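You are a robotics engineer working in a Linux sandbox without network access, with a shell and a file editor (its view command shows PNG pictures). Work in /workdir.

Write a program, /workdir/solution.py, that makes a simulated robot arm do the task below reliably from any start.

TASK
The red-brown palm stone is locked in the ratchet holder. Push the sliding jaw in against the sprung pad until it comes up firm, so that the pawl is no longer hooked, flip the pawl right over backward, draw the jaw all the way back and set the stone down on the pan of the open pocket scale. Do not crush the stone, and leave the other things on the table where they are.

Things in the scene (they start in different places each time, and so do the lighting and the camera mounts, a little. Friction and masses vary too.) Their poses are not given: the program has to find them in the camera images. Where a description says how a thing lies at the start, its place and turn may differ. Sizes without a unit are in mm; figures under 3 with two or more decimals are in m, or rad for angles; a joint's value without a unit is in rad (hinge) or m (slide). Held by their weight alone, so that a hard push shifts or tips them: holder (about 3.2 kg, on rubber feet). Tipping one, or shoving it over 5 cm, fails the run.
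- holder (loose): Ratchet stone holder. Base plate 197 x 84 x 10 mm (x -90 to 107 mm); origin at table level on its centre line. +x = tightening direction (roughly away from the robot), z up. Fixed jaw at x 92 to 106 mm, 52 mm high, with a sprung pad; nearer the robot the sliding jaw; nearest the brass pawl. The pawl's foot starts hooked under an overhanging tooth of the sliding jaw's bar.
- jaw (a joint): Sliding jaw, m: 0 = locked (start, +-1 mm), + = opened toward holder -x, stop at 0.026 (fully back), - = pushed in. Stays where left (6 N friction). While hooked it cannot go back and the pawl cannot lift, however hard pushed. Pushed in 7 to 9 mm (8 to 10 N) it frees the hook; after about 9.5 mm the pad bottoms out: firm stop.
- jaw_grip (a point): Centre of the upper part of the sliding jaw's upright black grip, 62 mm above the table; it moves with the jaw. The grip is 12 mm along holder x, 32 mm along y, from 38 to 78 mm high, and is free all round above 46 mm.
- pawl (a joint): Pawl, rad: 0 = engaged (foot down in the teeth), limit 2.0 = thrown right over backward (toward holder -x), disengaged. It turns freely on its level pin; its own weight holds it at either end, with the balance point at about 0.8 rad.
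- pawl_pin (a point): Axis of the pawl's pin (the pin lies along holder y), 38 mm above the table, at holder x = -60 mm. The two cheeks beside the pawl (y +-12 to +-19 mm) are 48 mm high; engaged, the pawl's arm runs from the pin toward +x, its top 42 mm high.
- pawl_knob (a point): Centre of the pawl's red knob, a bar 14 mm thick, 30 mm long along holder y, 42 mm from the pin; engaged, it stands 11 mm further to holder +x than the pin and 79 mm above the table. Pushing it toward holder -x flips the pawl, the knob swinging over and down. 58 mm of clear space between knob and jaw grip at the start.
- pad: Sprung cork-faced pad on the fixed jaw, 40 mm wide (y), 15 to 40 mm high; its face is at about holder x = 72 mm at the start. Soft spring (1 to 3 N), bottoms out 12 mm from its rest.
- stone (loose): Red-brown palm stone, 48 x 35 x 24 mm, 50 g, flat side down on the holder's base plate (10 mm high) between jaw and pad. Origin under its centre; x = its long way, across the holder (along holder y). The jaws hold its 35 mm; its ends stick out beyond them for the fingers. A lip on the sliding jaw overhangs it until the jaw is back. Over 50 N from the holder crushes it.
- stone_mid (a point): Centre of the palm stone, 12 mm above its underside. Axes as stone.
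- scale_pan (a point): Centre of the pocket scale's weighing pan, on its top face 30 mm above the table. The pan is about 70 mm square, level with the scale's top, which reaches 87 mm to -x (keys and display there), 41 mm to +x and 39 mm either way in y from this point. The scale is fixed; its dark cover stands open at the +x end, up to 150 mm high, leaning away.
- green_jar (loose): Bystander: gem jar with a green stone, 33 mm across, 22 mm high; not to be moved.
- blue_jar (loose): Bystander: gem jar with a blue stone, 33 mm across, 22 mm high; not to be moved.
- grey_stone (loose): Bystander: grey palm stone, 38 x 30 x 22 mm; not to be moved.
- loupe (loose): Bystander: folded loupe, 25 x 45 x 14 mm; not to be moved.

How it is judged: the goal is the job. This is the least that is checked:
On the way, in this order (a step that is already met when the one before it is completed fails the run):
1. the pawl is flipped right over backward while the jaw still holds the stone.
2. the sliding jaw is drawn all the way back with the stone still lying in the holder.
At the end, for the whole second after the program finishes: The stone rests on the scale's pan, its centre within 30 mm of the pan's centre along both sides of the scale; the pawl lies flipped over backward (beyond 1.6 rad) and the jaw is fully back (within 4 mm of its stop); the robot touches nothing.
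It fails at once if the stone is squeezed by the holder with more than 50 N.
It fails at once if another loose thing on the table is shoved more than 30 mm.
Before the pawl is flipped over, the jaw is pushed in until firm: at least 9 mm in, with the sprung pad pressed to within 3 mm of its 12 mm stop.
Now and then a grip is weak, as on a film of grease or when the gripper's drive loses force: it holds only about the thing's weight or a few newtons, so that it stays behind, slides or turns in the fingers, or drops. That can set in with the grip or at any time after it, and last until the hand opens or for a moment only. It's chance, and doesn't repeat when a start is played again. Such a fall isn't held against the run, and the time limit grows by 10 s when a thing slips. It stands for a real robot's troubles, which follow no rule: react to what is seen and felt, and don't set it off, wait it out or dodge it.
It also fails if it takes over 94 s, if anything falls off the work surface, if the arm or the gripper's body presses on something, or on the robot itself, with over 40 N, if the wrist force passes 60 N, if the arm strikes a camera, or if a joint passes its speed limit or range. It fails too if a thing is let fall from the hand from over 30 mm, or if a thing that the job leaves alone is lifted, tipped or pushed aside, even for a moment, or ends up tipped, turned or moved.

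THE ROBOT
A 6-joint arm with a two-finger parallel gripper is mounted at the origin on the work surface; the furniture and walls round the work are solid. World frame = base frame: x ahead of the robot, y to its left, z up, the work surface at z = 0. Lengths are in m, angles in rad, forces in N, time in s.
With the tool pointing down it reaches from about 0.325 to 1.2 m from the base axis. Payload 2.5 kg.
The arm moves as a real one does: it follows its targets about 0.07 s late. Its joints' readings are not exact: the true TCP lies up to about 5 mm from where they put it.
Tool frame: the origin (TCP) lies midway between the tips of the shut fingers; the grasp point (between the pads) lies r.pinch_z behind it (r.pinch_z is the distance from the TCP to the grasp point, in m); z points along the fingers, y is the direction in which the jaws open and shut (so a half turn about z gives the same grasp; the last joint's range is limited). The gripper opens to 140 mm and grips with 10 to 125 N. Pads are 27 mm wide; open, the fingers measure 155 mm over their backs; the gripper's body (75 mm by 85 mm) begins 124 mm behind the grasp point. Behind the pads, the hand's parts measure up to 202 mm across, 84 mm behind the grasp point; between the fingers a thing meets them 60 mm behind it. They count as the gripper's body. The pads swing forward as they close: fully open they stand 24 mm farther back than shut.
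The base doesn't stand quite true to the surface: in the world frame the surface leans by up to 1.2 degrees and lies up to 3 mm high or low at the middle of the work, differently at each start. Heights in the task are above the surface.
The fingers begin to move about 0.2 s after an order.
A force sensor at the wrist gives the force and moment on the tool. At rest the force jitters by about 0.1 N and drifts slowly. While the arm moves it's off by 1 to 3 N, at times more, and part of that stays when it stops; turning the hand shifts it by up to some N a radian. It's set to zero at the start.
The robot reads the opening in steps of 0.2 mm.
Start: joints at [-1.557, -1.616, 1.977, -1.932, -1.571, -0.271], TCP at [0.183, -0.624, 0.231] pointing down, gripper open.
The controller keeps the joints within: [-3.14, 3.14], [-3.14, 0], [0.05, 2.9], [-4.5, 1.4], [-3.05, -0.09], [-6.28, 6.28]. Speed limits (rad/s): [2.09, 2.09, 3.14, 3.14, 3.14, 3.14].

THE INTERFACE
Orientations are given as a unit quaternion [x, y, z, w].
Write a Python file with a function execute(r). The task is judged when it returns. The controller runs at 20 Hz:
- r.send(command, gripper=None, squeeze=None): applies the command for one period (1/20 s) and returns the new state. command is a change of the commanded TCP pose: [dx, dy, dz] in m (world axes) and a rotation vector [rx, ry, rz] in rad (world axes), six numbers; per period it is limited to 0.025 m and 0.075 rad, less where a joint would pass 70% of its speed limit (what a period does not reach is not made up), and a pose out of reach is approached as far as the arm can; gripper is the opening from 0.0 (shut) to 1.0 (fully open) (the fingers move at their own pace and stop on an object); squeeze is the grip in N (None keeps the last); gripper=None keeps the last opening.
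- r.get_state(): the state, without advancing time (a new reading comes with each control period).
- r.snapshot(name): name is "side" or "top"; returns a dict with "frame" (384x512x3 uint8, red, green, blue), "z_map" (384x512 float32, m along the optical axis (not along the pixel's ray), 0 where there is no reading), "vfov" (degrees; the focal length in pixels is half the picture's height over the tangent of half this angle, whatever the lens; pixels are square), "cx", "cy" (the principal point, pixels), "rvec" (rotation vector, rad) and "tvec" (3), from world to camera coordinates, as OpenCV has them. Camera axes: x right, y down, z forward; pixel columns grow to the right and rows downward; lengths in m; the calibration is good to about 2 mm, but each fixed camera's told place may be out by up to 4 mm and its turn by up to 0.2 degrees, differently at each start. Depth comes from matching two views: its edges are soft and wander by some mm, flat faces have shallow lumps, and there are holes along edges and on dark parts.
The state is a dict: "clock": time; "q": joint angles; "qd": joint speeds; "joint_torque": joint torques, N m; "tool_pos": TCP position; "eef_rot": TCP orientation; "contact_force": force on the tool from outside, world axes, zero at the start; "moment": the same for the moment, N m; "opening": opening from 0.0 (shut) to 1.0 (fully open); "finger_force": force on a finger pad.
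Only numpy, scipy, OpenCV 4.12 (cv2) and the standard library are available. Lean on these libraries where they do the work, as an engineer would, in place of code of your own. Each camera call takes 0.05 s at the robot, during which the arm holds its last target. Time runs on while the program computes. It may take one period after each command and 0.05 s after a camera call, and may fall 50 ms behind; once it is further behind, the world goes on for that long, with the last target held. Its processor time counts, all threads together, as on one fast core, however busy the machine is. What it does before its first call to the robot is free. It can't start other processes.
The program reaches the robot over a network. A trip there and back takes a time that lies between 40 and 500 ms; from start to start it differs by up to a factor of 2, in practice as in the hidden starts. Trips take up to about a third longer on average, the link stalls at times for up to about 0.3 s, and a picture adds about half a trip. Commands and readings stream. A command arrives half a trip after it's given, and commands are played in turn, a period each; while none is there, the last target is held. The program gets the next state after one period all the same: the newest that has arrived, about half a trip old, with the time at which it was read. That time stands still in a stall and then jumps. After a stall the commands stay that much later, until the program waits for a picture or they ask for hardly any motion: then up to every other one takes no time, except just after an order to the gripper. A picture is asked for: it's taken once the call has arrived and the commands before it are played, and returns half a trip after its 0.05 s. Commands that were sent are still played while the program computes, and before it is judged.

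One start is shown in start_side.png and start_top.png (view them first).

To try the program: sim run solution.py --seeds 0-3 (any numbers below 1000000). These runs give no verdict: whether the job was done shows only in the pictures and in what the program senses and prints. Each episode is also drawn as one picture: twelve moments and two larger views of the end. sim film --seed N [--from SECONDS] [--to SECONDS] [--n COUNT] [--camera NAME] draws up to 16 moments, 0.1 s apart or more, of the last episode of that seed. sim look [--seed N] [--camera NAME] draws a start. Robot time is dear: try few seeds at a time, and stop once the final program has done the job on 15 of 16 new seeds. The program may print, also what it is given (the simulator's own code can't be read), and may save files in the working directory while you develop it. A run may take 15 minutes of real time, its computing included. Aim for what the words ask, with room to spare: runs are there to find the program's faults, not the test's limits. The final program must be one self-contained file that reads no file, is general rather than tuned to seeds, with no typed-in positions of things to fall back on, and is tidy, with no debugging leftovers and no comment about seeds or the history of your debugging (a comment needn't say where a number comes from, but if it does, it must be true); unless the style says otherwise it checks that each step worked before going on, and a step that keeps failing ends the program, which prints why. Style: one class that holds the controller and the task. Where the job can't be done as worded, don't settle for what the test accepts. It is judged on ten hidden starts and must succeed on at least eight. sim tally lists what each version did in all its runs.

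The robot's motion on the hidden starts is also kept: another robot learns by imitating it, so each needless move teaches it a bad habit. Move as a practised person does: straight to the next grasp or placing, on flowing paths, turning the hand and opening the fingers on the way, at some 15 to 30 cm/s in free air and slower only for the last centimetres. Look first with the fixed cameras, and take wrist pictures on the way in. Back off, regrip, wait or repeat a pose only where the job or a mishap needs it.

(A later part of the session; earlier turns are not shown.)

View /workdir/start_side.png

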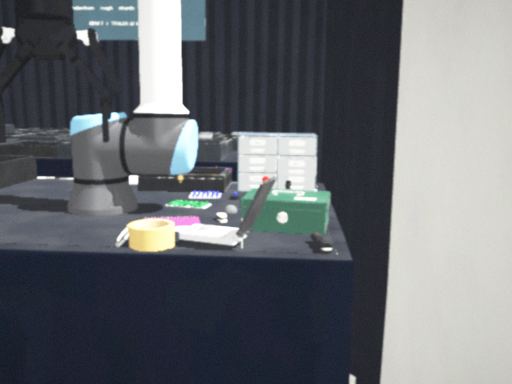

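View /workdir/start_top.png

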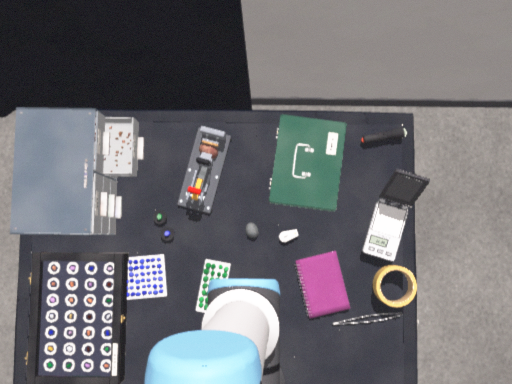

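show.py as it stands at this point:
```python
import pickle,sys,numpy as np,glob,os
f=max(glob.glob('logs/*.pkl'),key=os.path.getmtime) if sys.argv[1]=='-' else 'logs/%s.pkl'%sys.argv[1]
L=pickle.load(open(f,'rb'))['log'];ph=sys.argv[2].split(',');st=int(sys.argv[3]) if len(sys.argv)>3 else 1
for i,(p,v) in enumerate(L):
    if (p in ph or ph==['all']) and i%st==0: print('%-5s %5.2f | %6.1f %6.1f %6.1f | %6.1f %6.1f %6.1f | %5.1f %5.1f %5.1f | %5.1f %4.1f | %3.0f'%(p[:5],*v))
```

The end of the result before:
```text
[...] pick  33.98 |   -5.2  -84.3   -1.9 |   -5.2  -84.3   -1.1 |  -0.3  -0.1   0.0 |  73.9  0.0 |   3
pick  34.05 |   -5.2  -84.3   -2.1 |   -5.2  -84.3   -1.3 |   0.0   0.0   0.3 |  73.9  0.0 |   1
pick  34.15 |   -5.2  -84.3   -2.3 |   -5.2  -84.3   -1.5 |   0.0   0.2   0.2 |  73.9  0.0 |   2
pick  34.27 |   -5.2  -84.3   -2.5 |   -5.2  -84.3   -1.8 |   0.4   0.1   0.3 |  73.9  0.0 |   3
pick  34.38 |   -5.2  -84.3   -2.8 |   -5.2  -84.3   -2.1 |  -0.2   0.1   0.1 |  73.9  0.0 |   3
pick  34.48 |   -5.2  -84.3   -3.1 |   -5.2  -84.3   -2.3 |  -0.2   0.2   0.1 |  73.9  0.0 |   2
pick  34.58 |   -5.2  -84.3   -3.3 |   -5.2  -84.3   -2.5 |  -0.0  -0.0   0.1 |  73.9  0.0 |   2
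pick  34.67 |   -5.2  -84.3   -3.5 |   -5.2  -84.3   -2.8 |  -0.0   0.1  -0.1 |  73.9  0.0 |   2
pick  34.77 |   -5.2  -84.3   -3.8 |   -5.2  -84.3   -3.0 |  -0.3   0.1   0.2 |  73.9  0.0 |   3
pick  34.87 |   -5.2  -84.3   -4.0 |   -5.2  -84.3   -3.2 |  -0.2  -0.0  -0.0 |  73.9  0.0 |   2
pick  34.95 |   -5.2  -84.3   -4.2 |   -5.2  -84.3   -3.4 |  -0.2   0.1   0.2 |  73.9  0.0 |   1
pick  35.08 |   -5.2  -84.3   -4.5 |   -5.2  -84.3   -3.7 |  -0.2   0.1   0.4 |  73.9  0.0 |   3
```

```bash
cd /workdir; python3 show.py - all 3 | tail -50; python3 show.py - all 3 | awk '$2>22&&$2<26'
```

```text
pick  34.33 |   -5.2  -84.3   -2.7 |   -5.2  -84.3   -1.9 |   0.0   0.2   0.1 |  73.9  0.0 |   3
pick  34.48 |   -5.2  -84.3   -3.1 |   -5.2  -84.3   -2.3 |  -0.2   0.2   0.1 |  73.9  0.0 |   2
pick  34.62 |   -5.2  -84.3   -3.4 |   -5.2  -84.3   -2.6 |  -0.1   0.3   0.1 |  73.9  0.0 |   2
pick  34.77 |   -5.2  -84.3   -3.8 |   -5.2  -84.3   -3.0 |  -0.3   0.1   0.2 |  73.9  0.0 |   3
pick  34.90 |   -5.2  -84.3   -4.1 |   -5.2  -84.3   -3.3 |  -0.1   0.0   0.4 |  73.9  0.0 |   2
pick  35.08 |   -5.2  -84.3   -4.5 |   -5.2  -84.3   -3.7 |  -0.2   0.1   0.4 |  73.9  0.0 |   3
pick  35.19 |   -5.2  -84.3   -4.8 |   -5.2  -84.3   -4.0 |  -0.1   0.2   0.3 |  73.9  0.0 |   2
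pick  35.32 |   -5.2  -84.3   -5.1 |   -5.2  -84.3   -4.3 |   0.0   0.4   0.4 |  73.9  0.0 |   1
pick  35.50 |   -5.2  -84.3   -5.5 |   -5.2  -84.3   -4.8 |  -0.2   0.2   0.1 |  73.9  0.0 |   3
pick  35.63 |   -5.2  -84.3   -5.8 |   -5.2  -84.3   -5.0 |  -0.2   0.1   0.1 |  73.9  0.0 |   1
pick  35.81 |   -5.2  -84.3   -6.0 |   -5.2  -84.3   -5.3 |  -0.2  -0.1  -0.0 |  73.9  0.0 |   1
pick  35.97 |   -5.2  -84.3   -6.5 |   -5.2  -84.3   -5.8 |  -0.2   0.1   0.1 |  73.9  0.0 |   3
pick  36.11 |   -5.2  -84.3   -6.8 |   -5.2  -84.3   -6.0 |  -0.1   0.0   0.1 |  73.9  0.0 |   1
pick  36.27 |   -5.2  -84.3   -7.1 |   -5.2  -84.3   -6.4 |  -0.1   0.1  -0.0 |  73.9  0.0 |   2
pick  36.42 |   -5.2  -84.3   -6.8 |   -5.0  -84.3   -6.6 |  -4.7   1.8   9.9 |  73.9  5.1 |  10
pick  36.54 |   -5.2  -84.3   -2.2 |   -5.0  -84.3   -6.7 |  -6.7   2.4  14.7 |  73.9  7.3 |  29
pick  36.73 |   -5.2  -84.3   -1.7 |   -4.8  -84.3   -6.7 | -10.1   3.3  20.1 |  73.9 10.1 |   0
pick  36.83 |   -5.2  -84.3   -1.7 |   -5.3  -84.3   -5.3 |  -0.3  -0.2  -0.9 |  73.9  0.0 |   0
pick  36.96 |   -5.2  -84.3   -1.7 |   -5.1  -84.3   -2.0 |  -0.4  -0.2   0.2 |  73.9  0.0 |   0
pick  37.06 |   -5.2  -84.3   -1.7 |   -5.1  -84.3   -1.6 |  -0.0  -0.2   0.1 |  73.9  0.0 |   0
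pick  37.33 |   -5.2  -84.3   -1.7 |   -5.1  -84.3   -1.6 |  -1.2   0.1   3.3 |  46.2 15.7 |   0
pick  37.42 |   -5.2  -84.3    1.3 |   -5.1  -84.3   -1.6 |  -1.0   0.2   3.3 |  46.2 15.7 |  44
pick  37.59 |   -5.2  -84.3   15.9 |   -5.1  -84.3   -1.6 |  -1.1  -0.0   3.3 |  46.2 15.7 | 117
pick  37.64 |   -5.2  -84.3   33.8 |   -5.1  -84.3   -1.6 |  -1.3   0.3   3.3 |  46.2 15.7 | 119
pick  37.92 |   -5.2  -84.3   51.6 |   -5.2  -84.3    9.1 |   0.4   0.2   1.5 |  46.0 15.9 | 119
pick  38.06 |   -5.2  -84.3   69.5 |   -5.5  -84.2   11.8 |  -1.1   0.7  -3.0 |  46.0 15.9 | 119
pick  38.23 |   -5.2  -84.3   87.3 |   -5.3  -84.2   30.4 |   0.6  -0.3  -0.8 |  46.0 15.9 | 119
pick  38.33 |   -4.7  -83.6  103.3 |   -5.2  -84.3   43.4 |   0.4   0.2   0.3 |  46.0 15.9 |  89
pick  38.48 |    0.7  -75.7  109.5 |   -5.2  -84.3   60.3 |  -0.2  -0.4  -0.0 |  46.0 15.9 |  95
pick  38.67 |   10.7  -61.1  111.5 |   -5.2  -84.3   84.1 |  -0.4  -0.5  -1.1 |  46.0 15.9 | 119
pick  38.83 |   20.8  -46.5  113.5 |   -4.8  -83.8  100.9 |  -0.6  -0.6  -0.2 |  46.0 15.9 | 119
pick  38.93 |   30.8  -31.9  115.6 |   -2.3  -80.3  107.7 |  -1.7  -1.1   0.1 |  46.0 15.9 | 119
pick  39.12 |   40.9  -17.4  117.6 |    8.9  -63.8  111.2 |  -0.2   0.1   0.1 |  46.0 15.9 | 119
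pick  39.27 |   49.8   -4.4  118.7 |   19.0  -49.2  113.2 |  -0.2   0.2  -0.8 |  46.0 15.9 |  85
pick  39.38 |   52.8   -0.1  112.1 |   26.2  -38.6  114.6 |  -0.1  -0.4  -0.6 |  46.0 15.9 |  55
pick  39.51 |   52.9   -0.0  106.0 |   34.6  -26.5  116.3 |  -0.8   0.5  -0.0 |  46.0 15.9 |  40
pick  39.72 |   52.9   -0.0  100.0 |   48.1   -7.0  118.8 |  -0.1   0.3  -0.2 |  46.0 15.9 |  40
pick  39.86 |   52.9   -0.0   94.1 |   52.5   -0.7  114.5 |   0.1   0.4  -0.9 |  46.0 15.9 |  40
pick  40.00 |   52.9   -0.0   88.1 |   52.8    0.1  108.0 |   0.4   0.4  -0.8 |  46.0 15.9 |  40
pick  40.17 |   52.9   -0.0   82.2 |   52.8    0.0  101.4 |  -0.2   0.2  -0.3 |  46.0 15.9 |  40
pick  40.33 |   52.9   -0.0   76.2 |   52.8    0.0   95.1 |  -0.4  -0.3  -0.6 |  46.0 15.9 |  40
pick  40.47 |   52.9   -0.0   70.3 |   52.8    0.0   89.5 |   0.2  -0.1  -0.2 |  46.0 15.9 |  40
pick  40.62 |   52.9   -0.0   64.3 |   52.8    0.0   83.2 |  -0.2  -0.1  -0.1 |  46.0 15.9 |  40
pick  40.77 |   52.9   -0.0   58.4 |   52.8    0.0   77.6 |   0.1   0.1  -0.6 |  46.0 15.9 |  40
pick  40.92 |   52.9   -0.0   52.4 |   52.8    0.0   71.3 |  -0.7  -0.8  -0.2 |  46.0 15.9 |  40
pick  41.08 |   52.9   -0.0   46.5 |   52.8    0.0   65.4 |  -0.1  -0.5  -0.2 |  46.0 15.9 |  40
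pick  41.23 |   52.9   -0.0   40.5 |   52.8    0.0   59.4 |  -0.1  -0.1  -0.4 |  46.0 15.9 |  40
pick  41.35 |   52.9   -0.0   34.6 |   52.8    0.0   54.5 |  -0.5   0.5  -0.3 |  46.0 15.9 |  40
pick  41.52 |   52.9   -0.0   28.6 |   52.8    0.0   47.5 |  -0.0  -0.1  -0.1 |  46.0 15.9 |  40
pick  41.63 |   52.9   -0.0   22.7 |   52.8    0.0   43.2 |  -0.3   0.1  -0.1 |  46.0 15.9 |  40
place 22.03 |   -5.2  -84.3    9.7 |   -5.3  -84.3   10.4 |   0.3  -1.2  -0.6 |  43.2 14.7 |   3
place 22.17 |   -5.2  -84.3    9.3 |   -5.2  -84.3   10.2 |   0.4  -1.1  -0.4 |  43.2 14.7 |   3
place 22.27 |   -5.2  -84.3    9.0 |   -5.2  -84.3    9.9 |   0.2  -1.1  -0.3 |  43.2 14.7 |   1
place 22.48 |   -5.2  -84.3    8.6 |   -5.3  -84.3    9.3 |   0.4  -1.2  -0.4 |  43.2 14.7 |   3
place 22.60 |   -5.2  -84.3    8.1 |   -5.3  -84.3    9.0 |   0.4  -0.9  -0.3 |  43.2 14.7 |   3
place 22.77 |   -5.2  -84.3    7.8 |   -5.2  -84.3    8.6 |   0.7  -1.3  -0.7 |  43.2 14.7 |   2
place 22.92 |   -5.2  -84.3    7.4 |   -5.3  -84.3    8.1 |   0.3  -1.4  -0.4 |  43.2 14.7 |   3
place 23.08 |   -5.2  -84.3    6.9 |   -5.2  -84.3    7.7 |   0.5  -1.0  -0.5 |  43.2 14.7 |   3
place 23.20 |   -5.2  -84.3    6.6 |   -5.3  -84.3    7.4 |   0.5  -1.3  -0.6 |  43.2 14.7 |   1
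place 23.33 |   -5.2  -84.3    6.1 |   -5.3  -84.3    7.0 |   0.4  -1.2  -0.5 |  43.2 14.7 |   3
place 23.51 |   -5.2  -84.3    5.7 |   -5.3  -84.3    6.6 |   0.5  -1.2  -0.3 |  43.2 14.7 |   3
place 23.68 |   -5.2  -84.3    5.3 |   -5.2  -84.3    6.1 |   0.5  -1.2  -0.4 |  43.2 14.7 |   3
place 23.82 |   -5.2  -84.3    4.9 |   -5.2  -84.3    5.8 |   0.5  -1.5  -0.3 |  43.2 14.7 |   2
place 23.97 |   -5.2  -84.3    4.6 |   -5.1  -84.3    5.5 |  -0.9  -1.1   4.9 |  43.2 15.9 |   0
place 24.12 |   -5.2  -84.3    4.6 |   -4.8  -84.4    5.3 |  -2.7  -0.1  11.7 |  43.2 17.5 |   0
place 24.27 |   -5.2  -84.3    4.6 |   -4.5  -84.5    5.2 |  -3.9   0.2  16.6 |  43.2 18.7 |   0
place 24.34 |   -5.2  -84.3    4.6 |   -4.5  -84.5    5.2 |  -3.9   0.2  16.2 |  43.2 18.6 |   0
place 24.57 |   -5.2  -84.3    5.4 |   -5.2  -84.3    4.6 |   0.7  -1.1  -0.2 |  64.0  0.0 |  16
place 24.73 |   -5.2  -84.3   16.2 |   -5.2  -84.3    4.6 |   0.5  -1.3   0.0 |  64.0  0.0 | 100
place 24.88 |   -5.2  -84.3   33.8 |   -5.2  -84.3    4.6 |   0.6  -1.0   0.0 |  64.0  0.0 | 118
place 25.00 |   -5.2  -84.3   51.4 |   -5.4  -84.2    6.2 |   0.5  -0.5  -0.3 |  64.0  0.0 | 118
place 25.16 |   -5.2  -84.3   69.1 |   -5.5  -84.2   18.7 |  -0.1  -1.4  -0.2 |  64.0  0.0 | 118
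place 25.32 |   -5.2  -84.3   86.8 |   -5.2  -84.3   37.4 |   1.3  -0.7  -1.0 |  64.0  0.0 | 118
place 25.43 |   -5.2  -84.3  103.4 |   -5.2  -84.3   51.2 |   1.1  -0.6   0.0 |  64.0  0.0 | 100
place 25.62 |   -5.2  -84.3  110.0 |   -5.2  -84.3   72.8 |   0.2  -0.8  -0.2 |  64.0  0.0 |  16
place 25.72 |   -5.0  -84.3  110.0 |   -5.2  -84.3   84.6 |   0.2  -0.6  -0.1 |  64.0  0.0 |   1
place 25.91 |   -5.0  -84.3  110.0 |   -5.0  -84.3  105.1 |   0.4  -1.1   1.1 |  64.0  0.0 |   0
```

```bash
cd /workdir; sed -i 's/\[0,-.085,0\]/[.03,-.12,0]/' spin.py; cat solution.py spin.py tail_log.py > dev.py; sim run dev.py --seeds 2010; python3 - <<'E'
import pickle,numpy as np
L=pickle.load(open('logs/450_163.pkl','rb'))['log']
i=max(k for k,(p,v) in enumerate(L) if p=='pick')
for p,v in L[i-14:i+24:2]: print(p,np.round(v,1).tolist())
E
```

```text
seed 2010: ran (65.68 s)
  peaks (forces smoothed over 0.04 s; joint_speed as a share of its limit): {'wrist_N': 34.87, 'joint_speed': 0.38}
  printed:
    [0.0 push_jaw]
    jaw firm, 12.6 mm in
    [6.9 flip_pawl]
    [9.6 draw_jaw]
    jaw drawn back to 27.0 mm
    [12.7 pick]
    grasp leaning 0 deg, 43.3 mm wide
    [14.9 place]
      touch True after 7.4
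    [27.3 pick]
      touch True after 14.1
    grasp leaning 0 deg, 31.2 mm wide
    [42.8 look_for_stone]
    stone seen at [149. 494. -20.] mm from the pan's centre
    [44.7 pick]
      touch True after 14.6
    grasp leaning 0 deg, 31.6 mm wide
    sliding the stone out from under the lip
    [55.4 place]
      touch True after 10.4
    stone seen at [-3.  3. -2.] mm from the pan's centre
    key 450_163 yaw 7 dx 5.9 seen-prior 1.2
seed 2010 drawn, picture: /workdir/pics/film_70_2010.png
1 run
pick [54.7, 46.1, 1.6, 9.5, 46.2, 1.6, 9.5, -0.7, -0.6, -0.3, 61.0, 0.0, 0.0]
pick [54.8, 46.1, 1.6, 9.5, 46.1, 1.6, 9.5, -1.0, -0.7, -0.3, 53.1, 0.0, 0.0]
pick [54.9, 46.1, 1.6, 9.5, 46.1, 1.6, 9.5, -0.8, 2.4, 2.3, 32.4, 5.2, 0.0]
pick [55.0, 46.1, 1.6, 9.5, 46.3, 1.6, 9.6, -1.3, -0.4, 2.8, 31.6, 16.7, 0.0]
pick [55.1, 46.6, 1.6, 9.6, 46.3, 1.6, 9.6, -1.4, -0.6, 2.9, 31.6, 16.7, 11.5]
pick [55.2, 49.9, 1.6, 10.3, 46.3, 1.6, 9.6, -1.0, -0.6, 2.8, 31.6, 16.7, 34.8]
pick [55.2, 53.3, 1.6, 11.0, 46.3, 1.6, 9.6, -1.1, -0.5, 2.7, 31.6, 16.7, 34.8]
pick [55.4, 55.4, 1.6, 11.5, 46.6, 1.6, 9.7, -1.6, -0.7, 1.2, 31.6, 16.5, 11.5]
place [55.5, 55.4, 1.6, 14.4, 48.3, 1.6, 9.9, -1.1, -0.7, -0.9, 31.6, 16.4, 44.2]
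place [55.6, 55.4, 1.6, 23.2, 51.4, 1.6, 10.6, -0.7, -1.0, -0.3, 31.6, 16.4, 102.4]
place [55.7, 55.4, 1.6, 37.8, 54.3, 1.6, 11.2, -1.2, -0.8, -0.7, 31.6, 16.4, 160.5]
place [55.8, 55.4, 1.6, 55.6, 55.0, 1.6, 13.5, -1.8, -1.1, -2.5, 31.6, 16.4, 177.9]
place [55.9, 55.2, 1.1, 73.6, 54.9, 1.6, 20.2, -2.1, -0.8, -2.3, 31.6, 16.4, 182.6]
place [56.0, 53.8, -3.1, 90.8, 55.0, 1.6, 34.3, -1.5, -0.3, -0.6, 31.6, 16.4, 168.6]
place [56.1, 51.1, -11.2, 102.9, 55.1, 1.6, 49.1, -0.6, -2.0, -1.2, 31.6, 16.4, 144.8]
place [56.2, 46.9, -23.4, 110.7, 55.3, 1.3, 68.6, -0.0, -0.8, -0.7, 31.6, 16.4, 157.2]
place [56.3, 41.0, -41.0, 114.3, 54.5, -1.3, 85.1, -0.5, -0.6, -0.2, 31.6, 16.4, 204.7]
place [56.4, 33.0, -64.6, 114.5, 52.1, -8.8, 100.0, -0.3, 0.4, -1.2, 31.6, 16.4, 262.8]
place [56.5, 24.2, -90.7, 114.5, 48.4, -19.9, 109.0, -0.3, 0.9, -0.0, 31.6, 16.4, 276.7]
```

```bash
cd /workdir; cat > ends.py <<'E'
import cv2,glob,numpy as np,os,sys
T=[];s0=int(sys.argv[1])
for s in range(s0,s0+8):
    f=max(glob.glob('pics/film_*_%d.png'%s),key=os.path.getmtime)
    im=cv2.imread(f);im=(255*(im/255.)**.65).astype('u1')
    a=im[790:990,130:490];b=cv2.resize(im[880:990,800:1000],(360,198))
    T.append(cv2.putText(cv2.resize(np.vstack([a,b]),None,fx=1.35,fy=1.35),str(s),(5,22),0,.7,(0,255,0),2))
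cv2.imwrite('a.png',np.vstack([np.hstack(T[:4]),np.hstack(T[4:])]))
E
sim run solution.py --seeds 3000-3007 | grep -v drawn,; python3 ends.py 3000
```

View /workdir/a.png

```text
seed 3000: ran (22.69 s)
  peaks (forces smoothed over 0.04 s; joint_speed as a share of its limit): {'wrist_N': 29.9, 'joint_speed': 0.32}
  printed:
    jaw firm, 13.5 mm in
    jaw drawn back to 25.9 mm
    grasp leaning 0 deg, 45.5 mm wide
    stone seen at [ 0. -1.  1.] mm from the pan's centre
seed 3001: ran (22.63 s)
  peaks (forces smoothed over 0.04 s; joint_speed as a share of its limit): {'wrist_N': 33.0, 'joint_speed': 0.33}
  printed:
    jaw firm, 12.8 mm in
    jaw drawn back to 26.8 mm
    grasp leaning 0 deg, 45.7 mm wide
    stone seen at [ 3.  7. -3.] mm from the pan's centre
seed 3002: ran (23.12 s)
  peaks (forces smoothed over 0.04 s; joint_speed as a share of its limit): {'wrist_N': 32.94, 'joint_speed': 0.35}
  printed:
    jaw firm, 13.1 mm in
    jaw drawn back to 26.4 mm
    grasp leaning 0 deg, 45.2 mm wide
    stone seen at [-4. -8.  0.] mm from the pan's centre
seed 3003: ran (23.54 s)
  peaks (forces smoothed over 0.04 s; joint_speed as a share of its limit): {'wrist_N': 31.1, 'joint_speed': 0.31}
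  printed:
    jaw firm, 13.0 mm in
    jaw drawn back to 26.5 mm
    grasp leaning 0 deg, 45.9 mm wide
    stone seen at [ 0. -2. -4.] mm from the pan's centre
seed 3004: ran (22.0 s)
  peaks (forces smoothed over 0.04 s; joint_speed as a share of its limit): {'wrist_N': 29.88, 'joint_speed': 0.36}
  printed:
    jaw firm, 12.7 mm in
    jaw drawn back to 26.4 mm
    grasp leaning 0 deg, 46.2 mm wide
    stone seen at [-6.  2.  0.] mm from the pan's centre
seed 3005: ran (24.62 s)
  peaks (forces smoothed over 0.04 s; joint_speed as a share of its limit): {'wrist_N': 29.21, 'joint_speed': 0.44}
  printed:
    jaw firm, 13.8 mm in
    jaw drawn back to 25.8 mm
    grasp leaning 11 deg, 44.2 mm wide
    stone seen at [-0. -5.  0.] mm from the pan's centre
seed 3006: ran (21.57 s)
  peaks (forces smoothed over 0.04 s; joint_speed as a share of its limit): {'wrist_N': 29.82, 'joint_speed': 0.33}
  printed:
    jaw firm, 12.5 mm in
    jaw drawn back to 26.5 mm
    grasp leaning 0 deg, 45.9 mm wide
    stone seen at [-4. -9.  1.] mm from the pan's centre
seed 3007: ran (36.41 s)
  peaks (forces smoothed over 0.04 s; joint_speed as a share of its limit): {'wrist_N': 34.83, 'joint_speed': 0.34}
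  printed:
    jaw firm, 13.9 mm in
    jaw drawn back to 25.6 mm
    grasp leaning 7 deg, 45.0 mm wide
    the stone slipped out of the fingers
    stone seen at [ 88. 522. -20.] mm from the pan's centre
    grasp leaning 0 deg, 31.4 mm wide
    sliding the stone out from under the lip
    stone seen at [-0.  3. -0.] mm from the pan's centre
8 run
```

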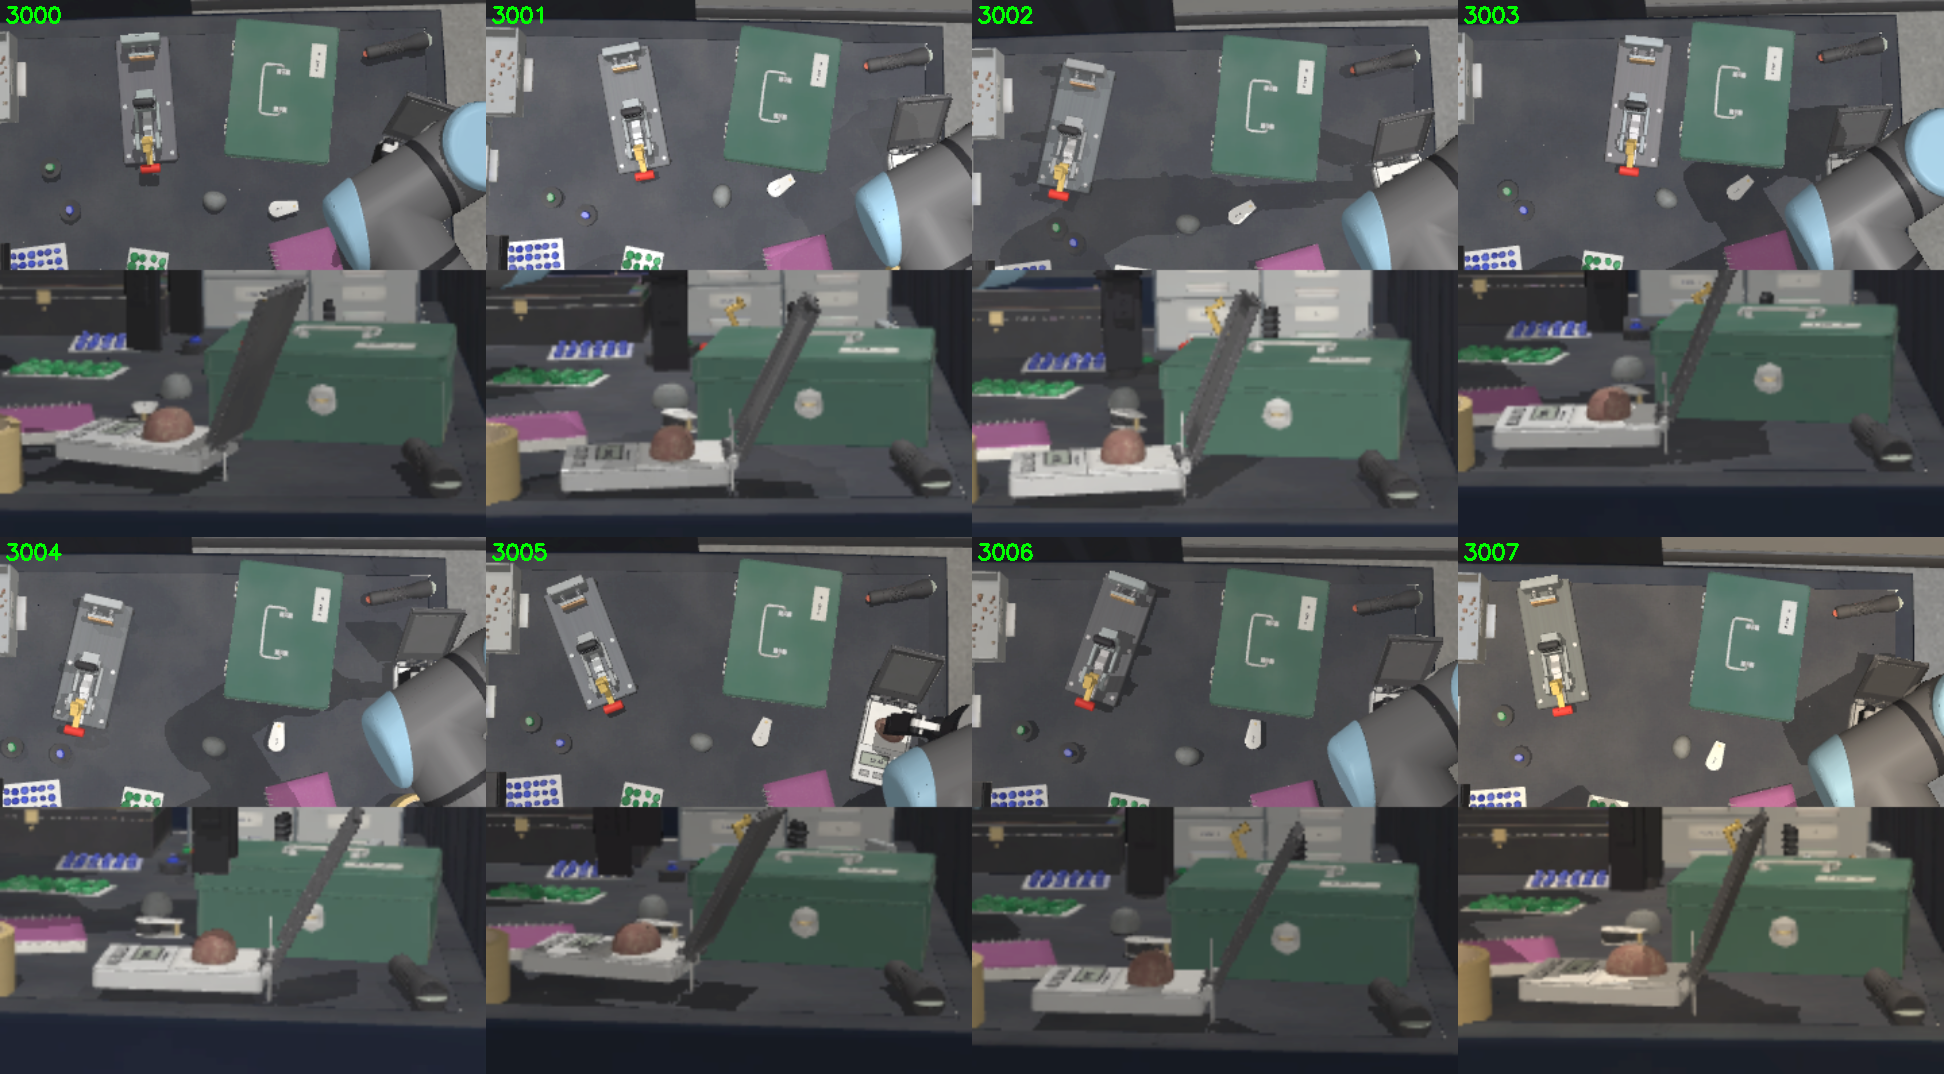

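```bash
cd /workdir; sim run solution.py --seeds 3008-3015 | grep -v drawn,; python3 ends.py 3008
```

```text
seed 3008: ran (20.39 s)
  peaks (forces smoothed over 0.04 s; joint_speed as a share of its limit): {'wrist_N': 29.47, 'joint_speed': 0.33}
  printed:
    jaw firm, 13.7 mm in
    jaw drawn back to 25.2 mm
    grasp leaning 0 deg, 45.5 mm wide
    stone seen at [-4.  2. -4.] mm from the pan's centre
seed 3009: ran (22.63 s)
  peaks (forces smoothed over 0.04 s; joint_speed as a share of its limit): {'wrist_N': 31.52, 'joint_speed': 0.31}
  printed:
    jaw firm, 12.6 mm in
    jaw drawn back to 26.7 mm
    grasp leaning 0 deg, 45.4 mm wide
    stone seen at [-5. -1. -2.] mm from the pan's centre
seed 3010: ran (22.78 s)
  peaks (forces smoothed over 0.04 s; joint_speed as a share of its limit): {'wrist_N': 31.94, 'joint_speed': 0.43}
  printed:
    jaw firm, 14.5 mm in
    jaw drawn back to 25.1 mm
    grasp leaning 0 deg, 45.9 mm wide
    stone seen at [-2.  2. -2.] mm from the pan's centre
seed 3011: ran (22.94 s)
  peaks (forces smoothed over 0.04 s; joint_speed as a share of its limit): {'wrist_N': 33.58, 'joint_speed': 0.34}
  printed:
    jaw firm, 13.9 mm in
    jaw drawn back to 25.5 mm
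    grasp leaning 0 deg, 46.0 mm wide
    stone seen at [-6.  3. -5.] mm from the pan's centre
seed 3012: ran (22.22 s)
  peaks (forces smoothed over 0.04 s; joint_speed as a share of its limit): {'wrist_N': 31.64, 'joint_speed': 0.45}
  printed:
    jaw firm, 13.3 mm in
    jaw drawn back to 26.3 mm
    grasp leaning 0 deg, 45.9 mm wide
    stone seen at [-4. -1. -3.] mm from the pan's centre
seed 3013: ran (24.22 s)
  peaks (forces smoothed over 0.04 s; joint_speed as a share of its limit): {'wrist_N': 26.49, 'joint_speed': 0.36}
  printed:
    jaw firm, 13.0 mm in
    jaw drawn back to 25.9 mm
    grasp leaning 0 deg, 45.9 mm wide
    stone seen at [-13.  19.  -3.] mm from the pan's centre
seed 3014: ran (22.51 s)
  peaks (forces smoothed over 0.04 s; joint_speed as a share of its limit): {'wrist_N': 28.62, 'joint_speed': 0.31}
  printed:
    jaw firm, 13.2 mm in
    jaw drawn back to 25.6 mm
    grasp leaning 0 deg, 44.4 mm wide
    stone seen at [-3. -2. -2.] mm from the pan's centre
seed 3015: ran (23.22 s)
  peaks (forces smoothed over 0.04 s; joint_speed as a share of its limit): {'wrist_N': 30.18, 'joint_speed': 0.35}
  printed:
    jaw firm, 12.4 mm in
    jaw drawn back to 26.5 mm
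    grasp leaning 0 deg, 45.2 mm wide
    stone seen at [-1. -1. -7.] mm from the pan's centre
8 run
```

View /workdir/a.png

```bash
cd /workdir; sim tally | tail -60; ls
```

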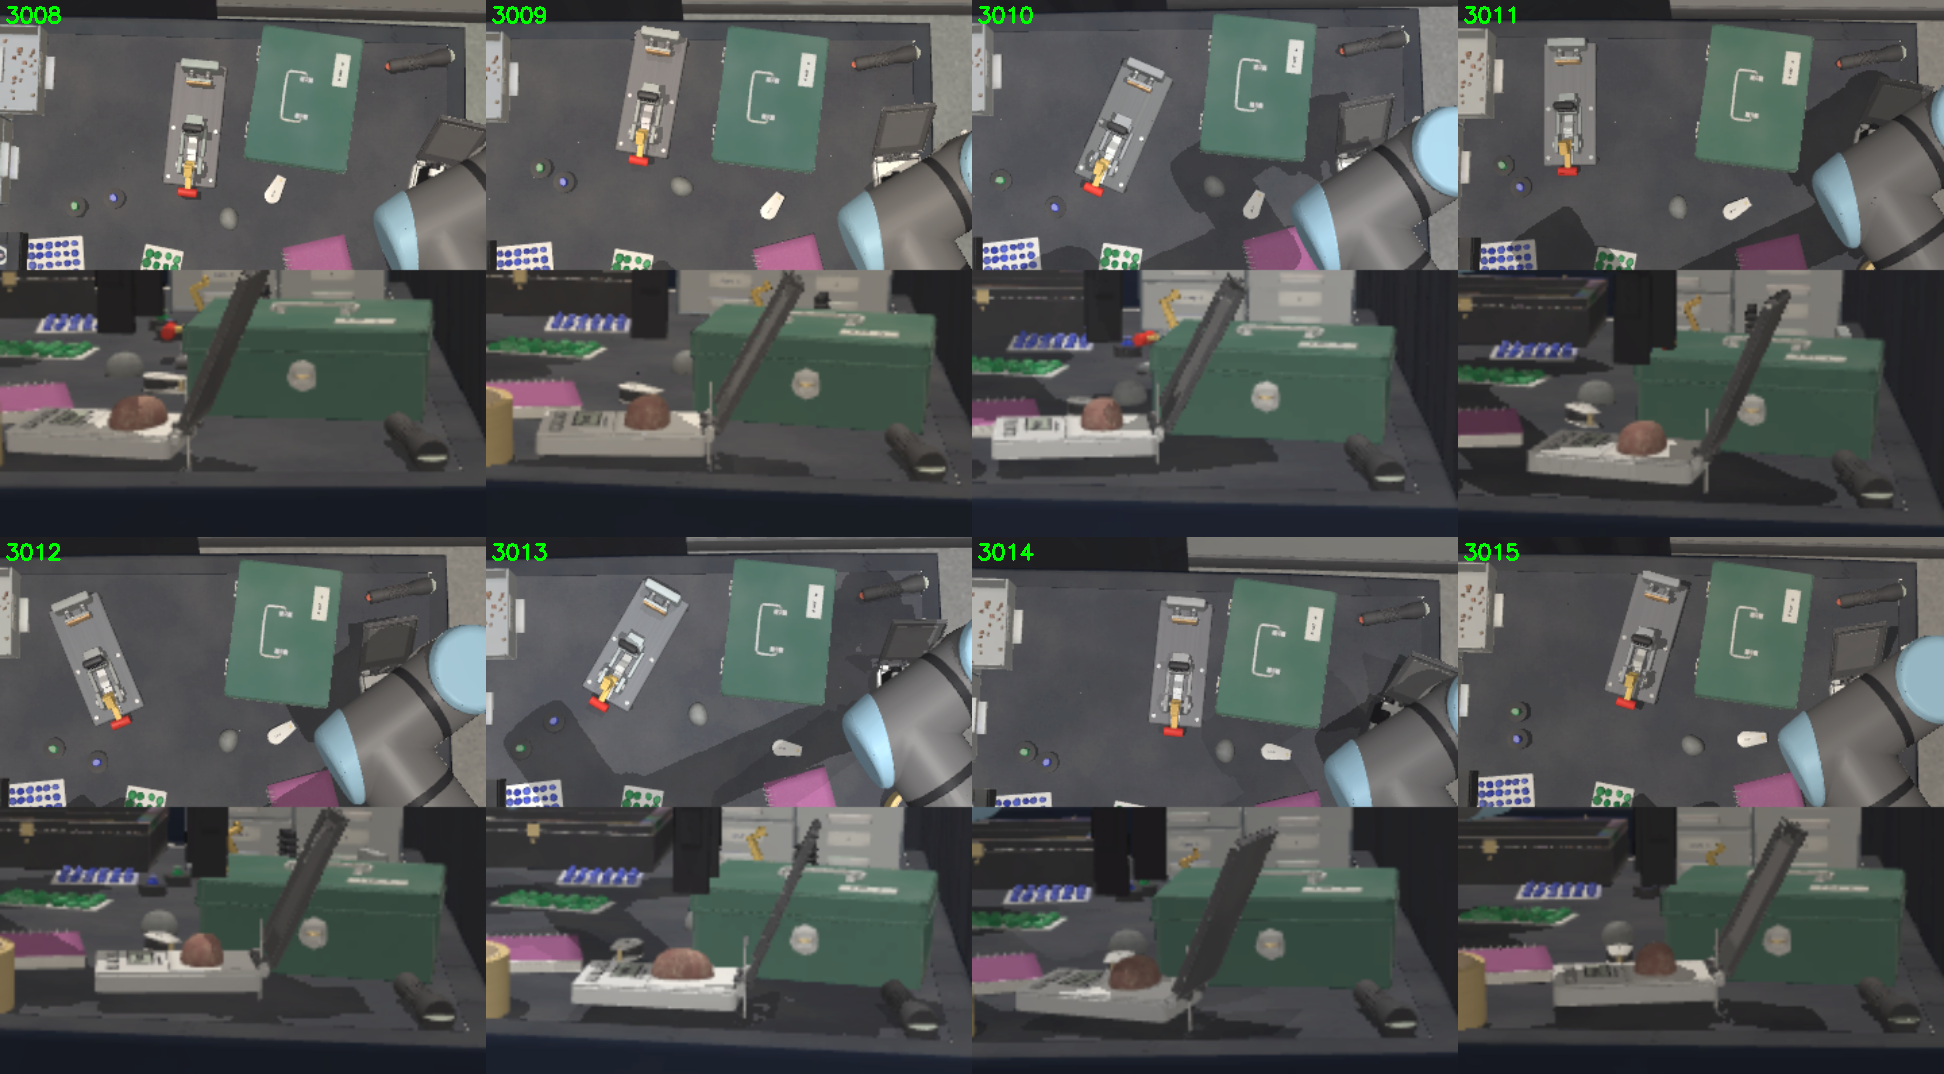

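```text
versions 1-12: 24 runs
version 13, dev.py: 3 runs, on seeds 109,130,153; peak wrist force 62 N, highest fall 0 mm, largest shift of a thing to be left alone 0 mm
version 14, dev.py: 1 runs, on seeds 13; peak wrist force 34 N, highest fall 56 mm, largest shift of a thing to be left alone 0 mm
version 15, dev.py: 1 runs, on seeds 14; peak wrist force 32 N, highest fall 44 mm, largest shift of a thing to be left alone 0 mm
version 16, dev.py: 1 runs, on seeds 109; peak wrist force 39 N, highest fall 3 mm, largest shift of a thing to be left alone 0 mm
version 17, dev.py: 4 runs, on seeds 7,109,140; peak wrist force 34 N, highest fall 0 mm, largest shift of a thing to be left alone 0 mm
version 18, solution.py: 16 runs, on seeds 2000-2015; peak wrist force 62 N, highest fall 12 mm, largest shift of a thing to be left alone 0 mm
version 19, dev.py: 1 runs, on seeds 2006; peak wrist force 31 N, highest fall 0 mm, largest shift of a thing to be left alone 0 mm
version 20, grab2.py: 12 runs, on seeds 111,117,134,139,141,162,164,168,177,179,2008,2013; peak wrist force 0 N, highest fall 0 mm, largest shift of a thing to be left alone 0 mm
version 21, dev.py: 5 runs, on seeds 2008,2010-2011,2013-2014; peak wrist force 32 N, highest fall 3 mm, largest shift of a thing to be left alone 0 mm
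version 22, dev.py: 1 runs, on seeds 2010; peak wrist force 63 N, highest fall 0 mm, largest shift of a thing to be left alone 0 mm
version 23, dev.py: 1 runs, on seeds 2010; peak wrist force 35 N, highest fall 0 mm, largest shift of a thing to be left alone 0 mm
version 24, solution.py as it stands: 16 runs, on seeds 3000-3015; peak wrist force 35 N, highest fall 0 mm, largest shift of a thing to be left alone 0 mm
a.png
all_side.png
all_top0.png
b.png
data
data2
dev.py
ed.py
edit1.py
edit2.py
edit3.py
edit4.py
edit5.py
edit6.py
edit7.py
edit8.py
edit9.py
ends.py
grab.py
grab2.py
h.png
hook.py
keep2006.png
logs
looks
off.py
off2.py
pics
pics.py
probe.pkl
probe.py
show.py
solution.py
spin.py
spk.py
start_side.png
start_top.png
tail_log.py
v.py
v10.py
v2.py
v3.py
v4.py
v5.py
v6.py
v7.py
v8.py
v9.py
```

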